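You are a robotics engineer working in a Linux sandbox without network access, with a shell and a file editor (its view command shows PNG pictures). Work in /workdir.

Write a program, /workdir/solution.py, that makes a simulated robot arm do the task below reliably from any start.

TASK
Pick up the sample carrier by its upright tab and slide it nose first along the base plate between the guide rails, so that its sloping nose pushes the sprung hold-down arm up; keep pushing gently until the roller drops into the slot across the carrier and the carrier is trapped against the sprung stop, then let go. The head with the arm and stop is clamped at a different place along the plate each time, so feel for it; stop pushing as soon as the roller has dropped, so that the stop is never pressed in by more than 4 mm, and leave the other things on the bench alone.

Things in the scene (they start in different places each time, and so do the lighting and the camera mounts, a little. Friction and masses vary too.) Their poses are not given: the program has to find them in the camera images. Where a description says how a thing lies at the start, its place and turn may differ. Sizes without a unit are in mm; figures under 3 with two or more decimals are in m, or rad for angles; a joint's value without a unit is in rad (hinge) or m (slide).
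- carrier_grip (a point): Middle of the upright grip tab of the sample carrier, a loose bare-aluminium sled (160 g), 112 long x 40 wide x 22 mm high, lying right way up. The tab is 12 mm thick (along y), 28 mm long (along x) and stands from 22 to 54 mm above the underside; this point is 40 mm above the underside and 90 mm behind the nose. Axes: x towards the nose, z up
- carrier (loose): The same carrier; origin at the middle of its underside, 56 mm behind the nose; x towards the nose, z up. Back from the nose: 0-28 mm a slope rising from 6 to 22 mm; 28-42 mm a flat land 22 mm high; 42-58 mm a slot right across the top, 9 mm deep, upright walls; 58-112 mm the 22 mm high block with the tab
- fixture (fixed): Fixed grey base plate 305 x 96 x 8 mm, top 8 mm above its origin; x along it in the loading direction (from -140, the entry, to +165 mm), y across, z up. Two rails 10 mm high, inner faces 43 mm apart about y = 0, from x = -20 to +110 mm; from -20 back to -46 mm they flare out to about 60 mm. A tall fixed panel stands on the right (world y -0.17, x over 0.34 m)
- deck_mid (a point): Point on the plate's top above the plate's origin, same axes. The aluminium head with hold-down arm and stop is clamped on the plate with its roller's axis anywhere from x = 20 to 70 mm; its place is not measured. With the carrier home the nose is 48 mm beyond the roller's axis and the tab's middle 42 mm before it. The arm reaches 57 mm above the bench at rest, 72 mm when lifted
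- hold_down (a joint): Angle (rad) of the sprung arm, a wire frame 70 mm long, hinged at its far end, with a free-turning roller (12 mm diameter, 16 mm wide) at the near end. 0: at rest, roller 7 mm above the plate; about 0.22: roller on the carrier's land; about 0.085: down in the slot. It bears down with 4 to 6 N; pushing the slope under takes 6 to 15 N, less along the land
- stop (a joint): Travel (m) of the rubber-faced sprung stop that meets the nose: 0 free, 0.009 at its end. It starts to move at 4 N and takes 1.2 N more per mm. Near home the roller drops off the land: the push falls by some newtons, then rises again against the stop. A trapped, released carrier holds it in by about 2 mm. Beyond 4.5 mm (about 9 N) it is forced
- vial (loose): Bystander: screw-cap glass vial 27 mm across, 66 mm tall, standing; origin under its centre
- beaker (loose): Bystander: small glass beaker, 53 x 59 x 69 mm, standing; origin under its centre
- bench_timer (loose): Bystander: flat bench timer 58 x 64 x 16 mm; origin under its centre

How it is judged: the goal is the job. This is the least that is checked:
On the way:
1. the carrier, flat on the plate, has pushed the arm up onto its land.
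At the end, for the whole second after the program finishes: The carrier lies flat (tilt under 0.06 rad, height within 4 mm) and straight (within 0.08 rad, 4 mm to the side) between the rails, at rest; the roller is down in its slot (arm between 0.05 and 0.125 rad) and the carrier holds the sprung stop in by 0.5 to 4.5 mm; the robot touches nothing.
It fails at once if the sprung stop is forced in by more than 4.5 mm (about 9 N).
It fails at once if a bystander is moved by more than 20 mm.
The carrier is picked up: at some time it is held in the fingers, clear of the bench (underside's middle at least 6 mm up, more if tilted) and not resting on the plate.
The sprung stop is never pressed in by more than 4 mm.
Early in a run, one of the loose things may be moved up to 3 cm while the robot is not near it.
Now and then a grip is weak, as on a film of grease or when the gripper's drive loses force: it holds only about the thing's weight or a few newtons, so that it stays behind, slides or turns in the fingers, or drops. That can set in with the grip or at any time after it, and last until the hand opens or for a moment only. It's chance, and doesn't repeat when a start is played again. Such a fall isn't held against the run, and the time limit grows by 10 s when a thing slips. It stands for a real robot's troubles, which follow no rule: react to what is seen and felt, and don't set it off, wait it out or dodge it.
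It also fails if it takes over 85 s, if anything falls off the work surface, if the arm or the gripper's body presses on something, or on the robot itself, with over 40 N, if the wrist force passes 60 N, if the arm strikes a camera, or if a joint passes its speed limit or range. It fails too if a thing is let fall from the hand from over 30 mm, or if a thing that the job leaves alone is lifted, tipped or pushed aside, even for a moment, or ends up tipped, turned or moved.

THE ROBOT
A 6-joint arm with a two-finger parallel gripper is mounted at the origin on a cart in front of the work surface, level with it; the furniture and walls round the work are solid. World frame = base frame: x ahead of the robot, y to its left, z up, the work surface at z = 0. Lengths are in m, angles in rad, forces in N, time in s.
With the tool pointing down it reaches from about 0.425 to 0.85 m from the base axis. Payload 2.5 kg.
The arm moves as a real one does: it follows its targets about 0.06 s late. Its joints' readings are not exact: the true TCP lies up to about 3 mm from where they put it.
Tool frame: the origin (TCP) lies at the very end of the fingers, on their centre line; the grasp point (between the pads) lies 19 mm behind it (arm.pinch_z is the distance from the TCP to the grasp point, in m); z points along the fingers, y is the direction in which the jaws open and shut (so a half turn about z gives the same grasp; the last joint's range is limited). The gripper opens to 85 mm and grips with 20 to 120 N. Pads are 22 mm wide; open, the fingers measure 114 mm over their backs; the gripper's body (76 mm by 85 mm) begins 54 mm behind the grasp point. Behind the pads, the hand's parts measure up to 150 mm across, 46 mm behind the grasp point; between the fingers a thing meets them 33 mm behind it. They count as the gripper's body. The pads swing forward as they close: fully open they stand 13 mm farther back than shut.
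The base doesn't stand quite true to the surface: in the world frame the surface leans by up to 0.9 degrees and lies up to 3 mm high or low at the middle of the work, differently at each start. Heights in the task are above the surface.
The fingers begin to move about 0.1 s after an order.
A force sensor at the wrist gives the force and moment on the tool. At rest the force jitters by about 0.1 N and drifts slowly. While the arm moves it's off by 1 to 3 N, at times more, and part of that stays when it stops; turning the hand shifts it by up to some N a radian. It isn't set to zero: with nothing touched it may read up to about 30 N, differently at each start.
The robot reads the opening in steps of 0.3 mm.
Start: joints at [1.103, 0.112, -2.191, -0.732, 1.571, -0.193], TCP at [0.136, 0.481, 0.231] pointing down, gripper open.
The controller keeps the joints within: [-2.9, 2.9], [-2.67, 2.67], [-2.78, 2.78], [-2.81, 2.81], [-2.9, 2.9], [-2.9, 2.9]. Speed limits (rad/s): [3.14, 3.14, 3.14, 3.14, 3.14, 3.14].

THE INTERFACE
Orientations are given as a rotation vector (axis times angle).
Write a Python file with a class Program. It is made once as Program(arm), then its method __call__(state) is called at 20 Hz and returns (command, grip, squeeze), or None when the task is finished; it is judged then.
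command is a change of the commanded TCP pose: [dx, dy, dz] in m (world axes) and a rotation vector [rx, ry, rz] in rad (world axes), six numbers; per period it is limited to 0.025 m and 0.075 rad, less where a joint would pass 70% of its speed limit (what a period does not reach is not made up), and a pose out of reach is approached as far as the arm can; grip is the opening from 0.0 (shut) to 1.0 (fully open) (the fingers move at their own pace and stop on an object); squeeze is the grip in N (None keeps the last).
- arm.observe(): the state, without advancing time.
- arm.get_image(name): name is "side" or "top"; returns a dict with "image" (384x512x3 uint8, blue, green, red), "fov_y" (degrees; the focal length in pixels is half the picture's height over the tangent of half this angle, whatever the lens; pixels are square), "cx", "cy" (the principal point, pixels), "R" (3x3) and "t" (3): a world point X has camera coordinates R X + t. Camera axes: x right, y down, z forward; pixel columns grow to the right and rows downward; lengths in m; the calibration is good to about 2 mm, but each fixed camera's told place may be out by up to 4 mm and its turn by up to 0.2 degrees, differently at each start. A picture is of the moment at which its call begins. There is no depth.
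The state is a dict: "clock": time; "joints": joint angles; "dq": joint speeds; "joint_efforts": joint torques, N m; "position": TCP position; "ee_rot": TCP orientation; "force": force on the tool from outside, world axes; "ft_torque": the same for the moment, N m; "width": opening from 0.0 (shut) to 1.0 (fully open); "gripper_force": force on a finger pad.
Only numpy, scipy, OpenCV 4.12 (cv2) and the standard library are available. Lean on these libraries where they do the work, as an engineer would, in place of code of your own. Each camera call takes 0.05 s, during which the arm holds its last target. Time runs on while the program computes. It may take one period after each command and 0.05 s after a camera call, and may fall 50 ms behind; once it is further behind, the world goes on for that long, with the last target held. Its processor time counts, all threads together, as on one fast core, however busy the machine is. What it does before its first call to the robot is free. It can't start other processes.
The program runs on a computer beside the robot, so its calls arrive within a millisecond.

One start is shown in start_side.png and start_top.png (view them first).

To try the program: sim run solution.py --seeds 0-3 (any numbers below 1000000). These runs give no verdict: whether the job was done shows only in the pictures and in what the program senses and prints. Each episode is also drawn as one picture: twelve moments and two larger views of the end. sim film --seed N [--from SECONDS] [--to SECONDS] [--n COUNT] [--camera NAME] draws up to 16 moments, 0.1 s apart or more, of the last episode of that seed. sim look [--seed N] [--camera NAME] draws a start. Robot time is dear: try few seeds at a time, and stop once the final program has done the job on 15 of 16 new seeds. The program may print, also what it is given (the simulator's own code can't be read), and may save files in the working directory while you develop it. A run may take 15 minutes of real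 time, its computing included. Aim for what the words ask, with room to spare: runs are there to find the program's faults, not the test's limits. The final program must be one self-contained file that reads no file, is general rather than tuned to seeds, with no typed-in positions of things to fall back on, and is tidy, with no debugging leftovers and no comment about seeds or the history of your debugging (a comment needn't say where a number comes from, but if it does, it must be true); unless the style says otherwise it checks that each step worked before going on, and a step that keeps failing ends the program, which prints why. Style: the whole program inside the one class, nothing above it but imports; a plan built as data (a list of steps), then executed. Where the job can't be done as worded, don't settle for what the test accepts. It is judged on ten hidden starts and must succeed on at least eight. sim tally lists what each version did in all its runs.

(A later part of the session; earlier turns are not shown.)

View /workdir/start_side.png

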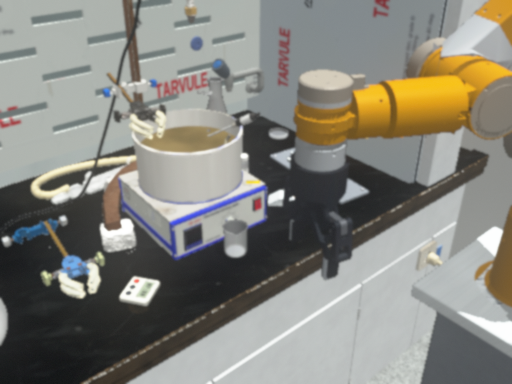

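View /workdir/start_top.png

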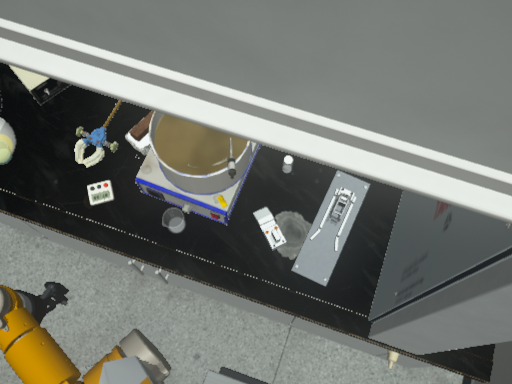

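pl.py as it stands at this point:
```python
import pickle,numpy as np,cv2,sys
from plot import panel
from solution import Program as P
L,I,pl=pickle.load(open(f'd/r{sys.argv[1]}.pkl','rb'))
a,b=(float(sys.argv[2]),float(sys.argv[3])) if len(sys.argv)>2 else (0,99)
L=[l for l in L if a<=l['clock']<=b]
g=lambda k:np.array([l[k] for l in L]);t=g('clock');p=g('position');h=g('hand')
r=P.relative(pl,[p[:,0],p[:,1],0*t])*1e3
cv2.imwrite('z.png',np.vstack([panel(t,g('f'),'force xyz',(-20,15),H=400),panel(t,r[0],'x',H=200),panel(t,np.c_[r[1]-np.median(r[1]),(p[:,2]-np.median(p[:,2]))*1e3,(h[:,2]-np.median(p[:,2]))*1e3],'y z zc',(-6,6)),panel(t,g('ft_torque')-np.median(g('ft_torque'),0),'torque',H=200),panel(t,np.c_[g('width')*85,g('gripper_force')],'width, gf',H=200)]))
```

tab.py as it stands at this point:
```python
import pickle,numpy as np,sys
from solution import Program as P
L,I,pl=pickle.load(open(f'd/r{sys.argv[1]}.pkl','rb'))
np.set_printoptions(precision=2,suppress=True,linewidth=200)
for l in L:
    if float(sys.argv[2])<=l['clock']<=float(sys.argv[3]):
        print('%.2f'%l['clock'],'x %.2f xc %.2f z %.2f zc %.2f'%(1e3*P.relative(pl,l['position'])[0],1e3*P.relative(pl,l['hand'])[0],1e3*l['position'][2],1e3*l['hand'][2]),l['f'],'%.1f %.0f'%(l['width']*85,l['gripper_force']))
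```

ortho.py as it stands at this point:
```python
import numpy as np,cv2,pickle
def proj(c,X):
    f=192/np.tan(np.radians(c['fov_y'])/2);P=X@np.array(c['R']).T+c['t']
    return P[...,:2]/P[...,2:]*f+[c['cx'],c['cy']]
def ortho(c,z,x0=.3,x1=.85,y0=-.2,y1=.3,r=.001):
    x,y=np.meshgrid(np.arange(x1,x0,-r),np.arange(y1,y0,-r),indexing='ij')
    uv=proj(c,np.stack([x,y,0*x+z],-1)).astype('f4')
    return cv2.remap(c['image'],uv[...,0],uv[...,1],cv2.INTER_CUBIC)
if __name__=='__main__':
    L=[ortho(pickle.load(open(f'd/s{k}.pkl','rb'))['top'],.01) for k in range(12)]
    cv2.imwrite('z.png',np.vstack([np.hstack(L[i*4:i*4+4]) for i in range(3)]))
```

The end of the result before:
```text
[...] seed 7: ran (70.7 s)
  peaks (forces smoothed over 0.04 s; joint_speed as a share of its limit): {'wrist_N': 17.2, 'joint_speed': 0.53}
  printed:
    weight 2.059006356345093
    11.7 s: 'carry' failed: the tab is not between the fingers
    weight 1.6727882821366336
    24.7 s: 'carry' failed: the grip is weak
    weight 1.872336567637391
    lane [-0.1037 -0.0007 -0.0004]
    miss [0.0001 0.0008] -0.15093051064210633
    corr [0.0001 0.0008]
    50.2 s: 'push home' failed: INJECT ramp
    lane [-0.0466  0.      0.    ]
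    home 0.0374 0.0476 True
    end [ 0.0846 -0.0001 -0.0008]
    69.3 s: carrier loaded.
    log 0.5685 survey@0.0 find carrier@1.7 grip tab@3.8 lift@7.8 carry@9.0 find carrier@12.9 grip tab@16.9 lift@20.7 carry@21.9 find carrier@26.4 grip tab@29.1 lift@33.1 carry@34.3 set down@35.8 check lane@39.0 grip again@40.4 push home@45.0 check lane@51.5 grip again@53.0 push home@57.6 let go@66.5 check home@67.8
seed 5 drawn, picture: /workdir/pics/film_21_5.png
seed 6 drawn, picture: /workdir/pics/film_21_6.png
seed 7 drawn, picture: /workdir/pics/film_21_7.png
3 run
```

```bash
cd /workdir; python3 pl.py 0.6112 33 65; cp z.png z2.png; python3 tab.py 0.5685 24.4 24.9;  python3 pl.py 0.5886 53 66
```

View /workdir/z2.png

View /workdir/z.png

```text
24.40 x -126.87 xc -127.89 z 56.38 zc 55.97 [ 0.17 -0.29 -0.07] 10.2 84
24.45 x -127.44 xc -128.50 z 56.47 zc 55.97 [-0.69 -0.53  0.1 ] 10.2 84
24.50 x -128.00 xc -129.11 z 56.56 zc 55.97 [0.25 0.29 0.02] 10.2 84
24.55 x -128.54 xc -129.73 z 56.67 zc 55.97 [-0.12  0.04 -0.04] 10.2 84
24.60 x -129.09 xc -130.34 z 56.78 zc 55.97 [-0.16 -0.21 -0.27] 10.2 84
24.65 x -129.64 xc -130.95 z 56.88 zc 55.97 [-0.11 -0.02  0.35] 10.2 84
24.70 x -130.09 xc -130.95 z 57.00 zc 55.97 [-0.29 -0.75  2.02] 15.7 0
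24.75 x -130.50 xc -130.95 z 57.03 zc 55.97 [-0.63 -1.86  2.41] 17.0 0
24.80 x -130.87 xc -130.95 z 56.70 zc 55.97 [ 0.27 -0.71  1.69] 17.0 0
24.85 x -130.98 xc -130.95 z 56.66 zc 55.97 [-0.72  0.55  3.32] 11.2 13
24.90 x -130.60 xc -130.95 z 56.90 zc 55.97 [ 0.06 -0.63  4.11] 8.1 78
```

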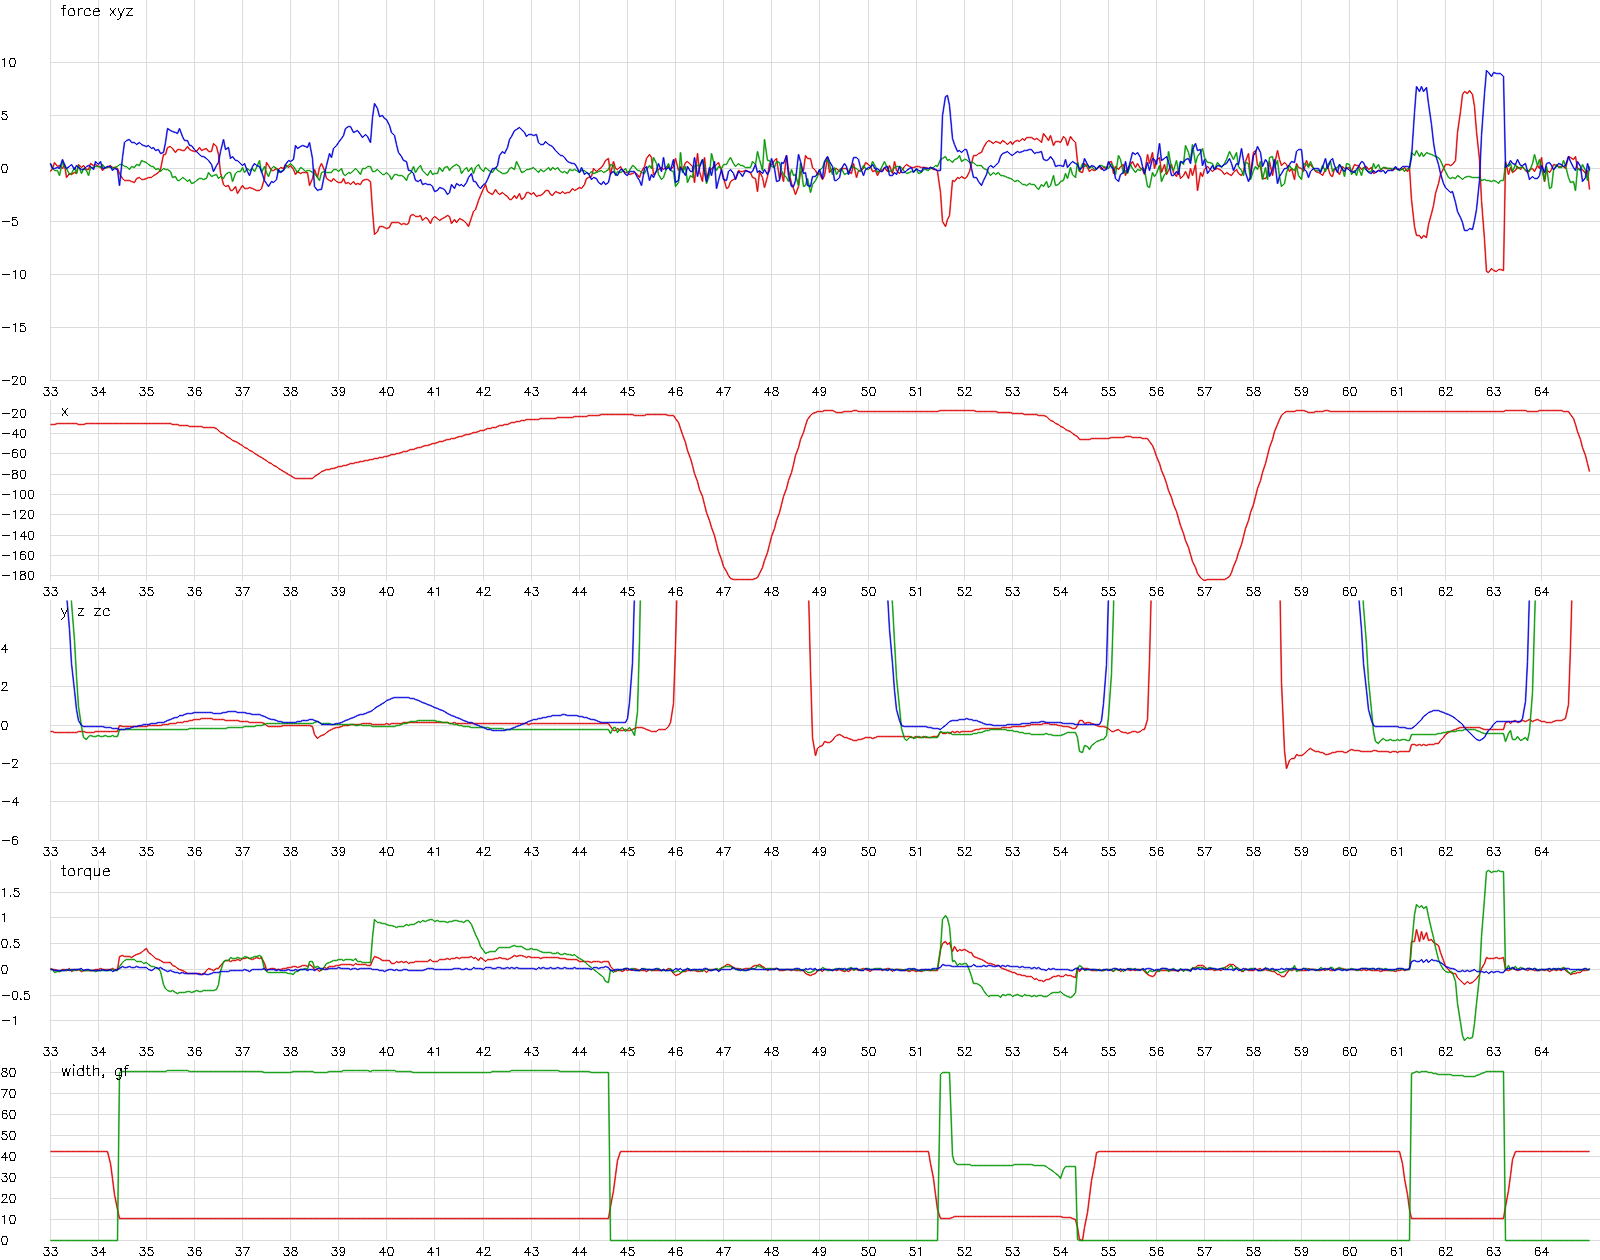

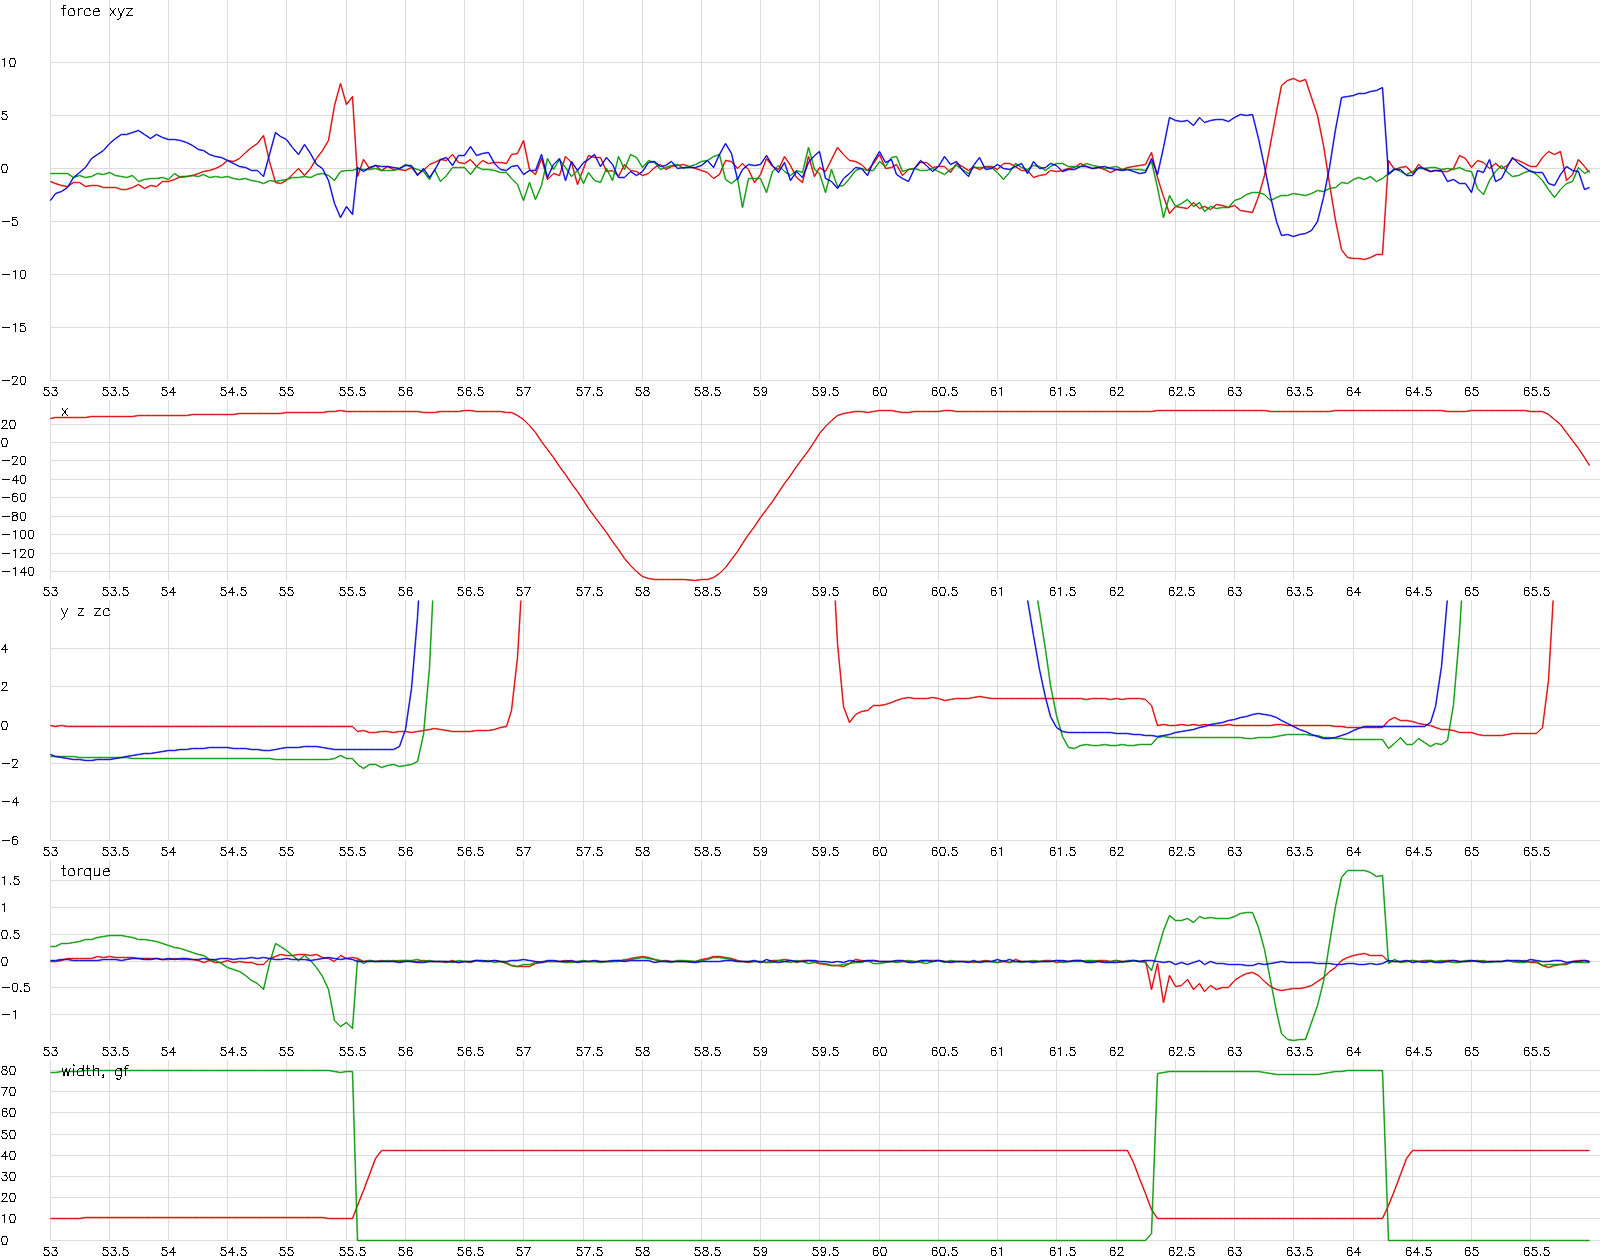

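```bash
cd /workdir; python3 - <<'E'
import pickle,numpy as np,cv2
np.set_printoptions(precision=3,suppress=True,linewidth=200)
L,I,pl=pickle.load(open('d/r0.5685.pkl','rb'));print(pl)
for l in L:
  if 7.5<l['clock']<12.1 : print('%.2f'%l['clock'],l['step'],l['position'],l['hand'][3].round(2),l['f'],l['grip'],'%.1f %.0f'%(l['width']*85,l['gripper_force']))
from ortho import ortho
cv2.imwrite('z.png',np.hstack([ortho(c,.02) for n,c in [I[i] for i in (2,3,5,7)]]))
E
```

View /workdir/z.png

```text
[ 0.568 -0.04  -0.108]
7.55 grip tab [0.523 0.111 0.032] -0.18 [-0.058 -0.671  2.798] 0.0 9.6 79
7.60 grip tab [0.523 0.111 0.032] -0.18 [-0.023  0.071  2.674] 0.0 9.6 79
7.65 grip tab [0.523 0.111 0.032] -0.18 [0.188 0.059 2.079] 0.0 9.6 79
7.70 grip tab [0.523 0.111 0.032] -0.18 [0.052 0.051 2.473] 0.0 9.6 79
7.75 grip tab [0.523 0.111 0.032] -0.18 [0.07  0.1   2.469] 0.0 9.6 79
7.80 lift [0.523 0.111 0.032] -0.18 [ 0.196 -0.07   2.756] 0.0 9.6 79
7.85 lift [0.523 0.111 0.032] -0.18 [0.023 0.108 2.494] 0.0 9.6 79
7.90 lift [0.523 0.111 0.032] -0.18 [-0.08  -0.027  2.244] 0.0 9.6 79
7.95 lift [0.523 0.111 0.032] -0.18 [0.414 0.12  2.474] 0.0 9.6 79
8.00 lift [0.523 0.111 0.032] -0.18 [ 0.263 -0.125 -0.067] 0.0 9.6 79
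8.05 lift [0.522 0.111 0.032] -0.18 [-0.358  0.018 -2.395] 0.0 9.6 79
8.10 lift [0.521 0.111 0.034] -0.18 [-0.813  0.314 -2.578] 0.0 9.6 79
8.15 lift [0.522 0.111 0.036] -0.18 [-0.815  0.103 -2.162] 0.0 9.6 79
8.20 lift [0.522 0.111 0.039] -0.18 [-0.098  0.12  -2.518] 0.0 9.6 79
8.25 lift [0.522 0.111 0.042] -0.18 [-0.072 -0.561 -2.027] 0.0 9.6 79
8.30 lift [0.523 0.111 0.045] -0.18 [-0.068 -0.329 -1.92 ] 0.0 9.6 79
8.35 lift [0.523 0.111 0.048] -0.18 [ 1.091 -0.094 -3.013] 0.0 9.6 79
8.40 lift [0.523 0.111 0.05 ] -0.18 [-0.62   0.124 -2.232] 0.0 9.6 79
8.45 lift [0.523 0.111 0.052] -0.18 [-0.07   0.413 -1.948] 0.0 9.6 79
8.50 lift [0.523 0.111 0.054] -0.18 [-0.239  0.033 -1.664] 0.0 9.6 79
8.55 lift [0.523 0.111 0.056] -0.18 [-0.007  0.119 -1.18 ] 0.0 9.6 79
8.60 lift [0.523 0.111 0.056] -0.18 [-0.017 -0.192 -1.181] 0.0 9.6 79
8.65 lift [0.523 0.111 0.056] -0.18 [-0.063 -0.008 -1.738] 0.0 9.6 79
8.70 lift [0.522 0.111 0.056] -0.18 [ 0.001 -0.136 -2.132] 0.0 9.6 79
8.75 lift [0.522 0.111 0.056] -0.18 [-0.158 -0.105 -2.036] 0.0 9.6 79
8.80 lift [0.523 0.111 0.056] -0.18 [ 0.002  0.113 -2.084] 0.0 9.6 79
8.85 lift [0.522 0.111 0.056] -0.18 [ 0.013  0.156 -1.999] 0.0 9.6 79
8.90 lift [0.522 0.111 0.056] -0.18 [-0.091 -0.016 -2.212] 0.0 9.6 79
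8.95 lift [0.522 0.111 0.056] -0.18 [ 0.049 -0.064 -1.903] 0.0 9.6 79
9.00 carry [0.522 0.111 0.056] -0.18 [-0.037  0.259 -1.887] 0.0 9.6 79
9.05 carry [0.522 0.111 0.056] -0.18 [ 0.075  0.298 -1.723] 0.0 9.6 79
9.10 carry [0.522 0.111 0.056] -0.18 [ 0.126  0.072 -1.773] 0.0 9.6 79
9.15 carry [0.522 0.111 0.056] -0.18 [ 0.009  0.668 -1.419] 0.0 9.6 79
9.20 carry [0.523 0.11  0.056] -0.18 [-0.04   0.841 -1.402] 0.0 9.6 79
9.25 carry [0.523 0.107 0.056] -0.18 [-0.468  0.625 -1.621] 0.0 9.6 79
9.30 carry [0.523 0.103 0.056] -0.18 [-0.378  0.268 -0.827] 0.0 9.6 79
9.35 carry [0.524 0.098 0.056] -0.18 [-0.048  0.035 -1.16 ] 0.0 9.6 79
9.40 carry [0.525 0.092 0.056] -0.18 [-0.394  0.006 -0.648] 0.0 9.6 79
9.45 carry [0.526 0.086 0.056] -0.18 [-1.    -0.72  -0.476] 0.0 9.6 79
9.50 carry [0.526 0.081 0.056] -0.18 [ 0.033 -1.067 -0.124] 0.0 9.6 79
9.55 carry [0.527 0.076 0.056] -0.18 [ 0.611  0.524 -0.136] 0.0 9.6 79
9.60 carry [0.528 0.072 0.056] -0.18 [-0.299  0.328  0.224] 0.0 9.6 79
9.65 carry [0.528 0.069 0.056] -0.18 [ 0.024 -0.815 -0.077] 0.0 9.6 79
9.70 carry [0.528 0.067 0.056] -0.18 [ 0.301 -0.697 -0.188] 0.0 9.6 79
9.75 carry [0.528 0.067 0.056] -0.19 [-0.107 -0.409 -0.482] 0.0 9.6 79
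9.80 carry [0.529 0.067 0.056] -0.19 [-0.032 -0.184 -0.377] 0.0 9.6 79
9.85 carry [0.529 0.067 0.056] -0.21 [ 0.191  0.012 -0.275] 0.0 9.6 79
9.90 carry [0.529 0.067 0.056] -0.24 [ 0.622 -0.265 -0.376] 0.0 9.6 79
9.95 carry [0.528 0.067 0.056] -0.29 [0.503 0.152 0.348] 0.0 9.6 79
10.00 carry [0.528 0.066 0.056] -0.34 [ 0.644  1.014 -0.216] 0.0 9.6 79
10.05 carry [0.528 0.064 0.056] -0.4 [ 0.493  0.347 -0.832] 0.0 9.6 79
10.10 carry [0.527 0.063 0.056] -0.47 [ 0.612  0.256 -0.561] 0.0 9.6 79
10.15 carry [0.527 0.061 0.056] -0.53 [ 1.202 -0.483 -0.684] 0.0 9.6 78
10.20 carry [0.526 0.059 0.056] -0.59 [ 1.203  0.032 -0.895] 0.0 9.6 78
10.25 carry [0.525 0.057 0.056] -0.65 [ 1.372  0.936 -0.358] 0.0 9.6 78
10.30 carry [0.524 0.055 0.056] -0.71 [1.274 1.249 0.032] 0.0 9.6 78
10.35 carry [0.522 0.053 0.056] -0.78 [ 1.263  0.436 -1.253] 0.0 9.6 78
10.40 carry [0.521 0.052 0.056] -0.84 [ 2.756 -0.945  1.302] 0.0 9.6 79
10.45 carry [0.52  0.05  0.056] -0.9 [3.123 1.487 0.303] 0.0 9.6 78
10.50 carry [0.518 0.048 0.056] -0.96 [3.317 0.832 0.485] 0.0 9.6 78
10.55 carry [0.517 0.047 0.056] -1.03 [2.872 0.742 1.709] 0.0 9.6 78
10.60 carry [0.515 0.046 0.056] -1.09 [2.763 1.195 0.209] 0.0 9.6 78
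10.65 carry [0.513 0.045 0.056] -1.15 [1.178 1.539 1.332] 0.0 9.6 78
10.70 carry [0.511 0.044 0.056] -1.21 [ 1.045  0.919 -0.203] 0.0 9.6 78
10.75 carry [0.509 0.043 0.056] -1.28 [ 2.356  1.471 -0.365] 0.0 9.6 78
10.80 carry [0.508 0.042 0.056] -1.34 [ 2.105  1.411 -0.501] 0.0 9.6 78
10.85 carry [0.506 0.041 0.056] -1.4 [1.9   2.133 0.692] 0.0 9.6 78
10.90 carry [0.504 0.041 0.056] -1.46 [ 2.308  2.663 -0.321] 0.0 9.6 78
10.95 carry [0.501 0.04  0.057] -1.52 [ 2.793  3.46  -1.449] 0.0 9.6 78
11.00 carry [0.499 0.04  0.057] -1.59 [ 1.314  4.6   -0.422] 0.0 9.6 78
11.05 carry [0.497 0.04  0.057] -1.65 [ 1.111  3.068 -0.054] 0.0 9.6 78
11.10 carry [0.495 0.04  0.057] -1.71 [ 1.575  2.938 -1.299] 0.0 9.6 78
11.15 carry [0.493 0.04  0.057] -1.77 [ 1.962  2.528 -0.871] 0.0 9.6 78
11.20 carry [0.491 0.04  0.057] -1.84 [1.775 2.023 1.012] 0.0 9.6 78
11.25 carry [0.489 0.04  0.057] -1.9 [2.109 2.195 0.934] 0.0 9.6 78
11.30 carry [0.487 0.041 0.057] -1.96 [ 1.795  3.053 -0.155] 0.0 9.6 78
11.35 carry [0.485 0.041 0.057] -2.02 [1.133 3.743 0.353] 0.0 9.6 78
11.40 carry [0.483 0.041 0.057] -2.08 [ 0.79   3.13  -0.686] 0.0 9.6 78
11.45 carry [0.481 0.042 0.057] -2.15 [0.931 3.976 0.291] 0.0 9.6 78
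11.50 carry [0.479 0.043 0.057] -2.21 [ 0.311  3.877 -0.202] 0.0 9.6 78
11.55 carry [0.477 0.044 0.057] -2.27 [1.2   3.488 0.564] 0.0 9.6 78
11.60 carry [0.476 0.045 0.057] -2.33 [0.149 4.475 0.474] 0.0 9.6 78
11.65 carry [0.474 0.047 0.057] -2.4 [-0.872  3.337 -0.18 ] 0.0 9.6 55
11.70 carry [0.473 0.048 0.057] -2.4 [-0.921  3.572  2.359] 0.5 2.3 0
11.75 carry [0.472 0.05  0.057] -2.4 [0.454 4.427 2.105] 0.5 0.0 0
11.80 carry [0.471 0.05  0.057] -2.4 [-0.483  4.206  1.284] 0.5 0.0 0
11.85 carry [0.471 0.05  0.057] -2.4 [-0.657  5.05   1.307] 0.5 5.8 0
11.90 carry [0.471 0.05  0.057] -2.4 [-1.098  3.659  1.592] 0.5 13.2 0
11.95 carry [0.471 0.05  0.057] -2.4 [-0.788  4.623  1.47 ] 0.5 20.8 0
12.00 carry [0.471 0.05  0.057] -2.4 [-0.958  4.621  1.558] 0.5 28.2 0
12.05 carry [0.471 0.05  0.057] -2.4 [-0.803  4.592  1.308] 0.5 35.5 0
```

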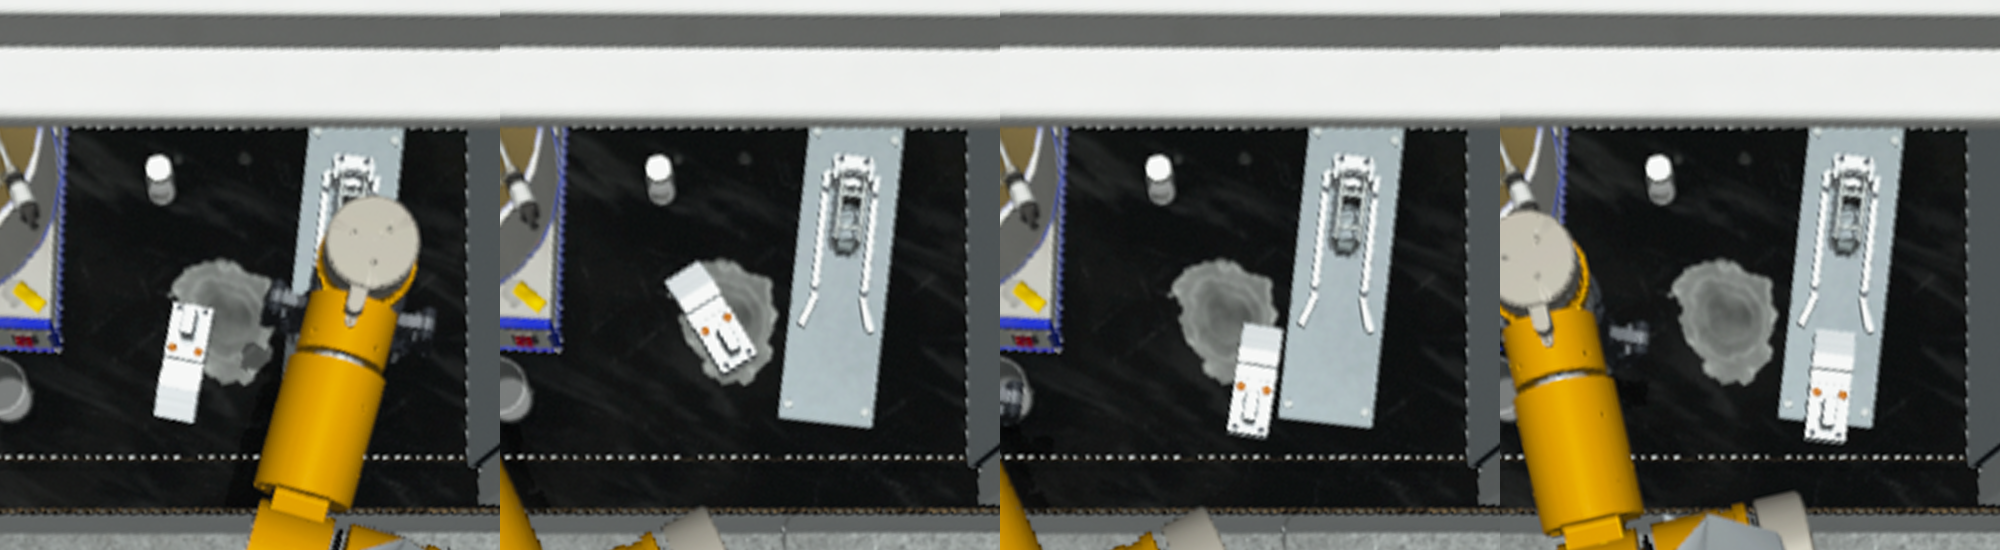

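```bash
cd /workdir; sim film --seed 7 --from 7 --to 12 --n 12 --camera side
```

```text
picture: /workdir/pics/part_0_7.png
```

View /workdir/pics/part_0_7.png

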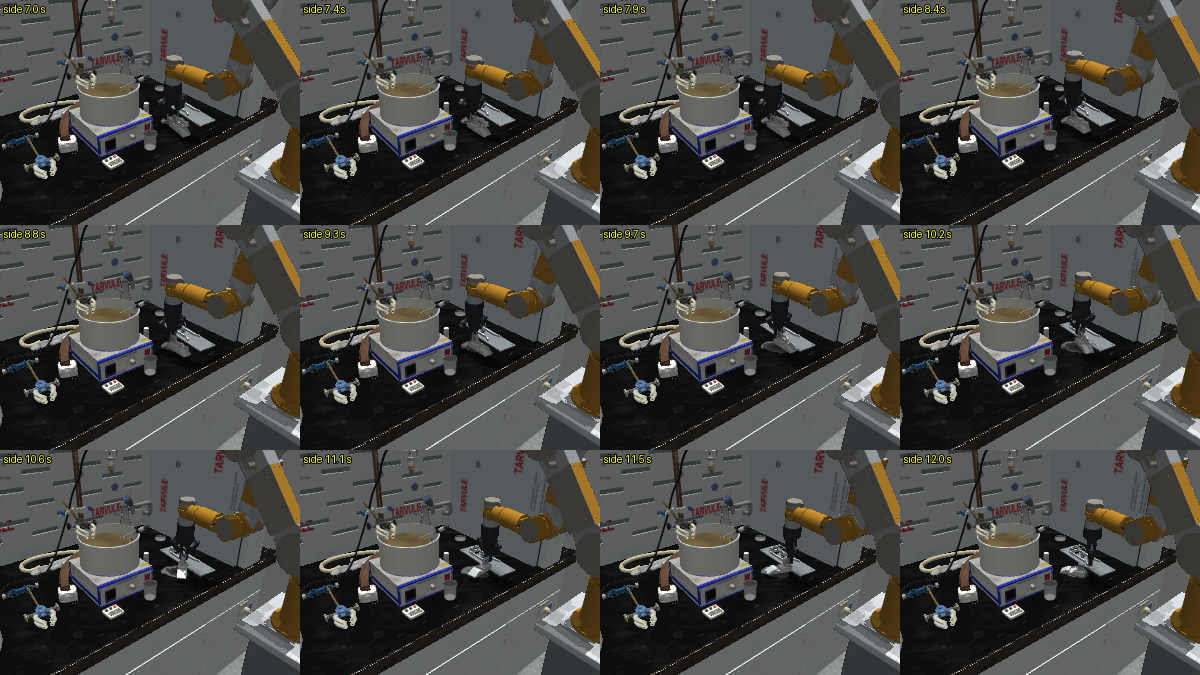

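```bash
cd /workdir; sim film --seed 7 --from 0.2 --to 8.6 --n 16 --camera side; python3 - <<'E'
import cv2,numpy as np,glob,os,pickle
f=max(glob.glob('pics/part*'),key=os.path.getmtime);i=cv2.imread(f);print(i.shape)
T=[cv2.resize(i[r*225+95:r*225+150,c*300+145:c*300+220],None,fx=6,fy=6,interpolation=cv2.INTER_CUBIC) for r in range(4) for c in range(4)]
cv2.imwrite('z.png',cv2.convertScaleAbs(np.vstack([np.hstack(T[k*4:k*4+4]) for k in range(4)]),alpha=1.8))
for f in glob.glob('d/r*.pkl'):
    L,I,pl=pickle.load(open(f,'rb'))
    print(f,[(b['step'][:4],round(b['width']*85,1)) for a,b in zip(L,L[1:]) if a['step']!=b['step'] and b['step'] in('lift','push home')])
E
```

View /workdir/z.png

```text
picture: /workdir/pics/part_1_7.png
(900, 1200, 3)
d/r0.6108.pkl [('lift', 9.9), ('push', 9.9)]
d/r0.5971.pkl [('lift', 10.2), ('push', 10.2)]
d/r0.5685.pkl [('lift', 9.6), ('lift', 11.2), ('lift', 10.2), ('push', 10.2), ('push', 10.2)]
d/r0.6067.pkl [('lift', 10.4), ('push', 10.4), ('push', 10.4)]
d/r0.5874.pkl [('lift', 10.4), ('lift', 10.4), ('push', 10.7)]
d/r0.5745.pkl [('push', 10.4)]
d/r0.6112.pkl [('lift', 10.2), ('push', 9.9), ('push', 10.2), ('push', 11.2), ('push', 10.2)]
d/r0.5886.pkl [('lift', 9.9), ('push', 10.4), ('push', 10.4), ('push', 10.2)]
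```

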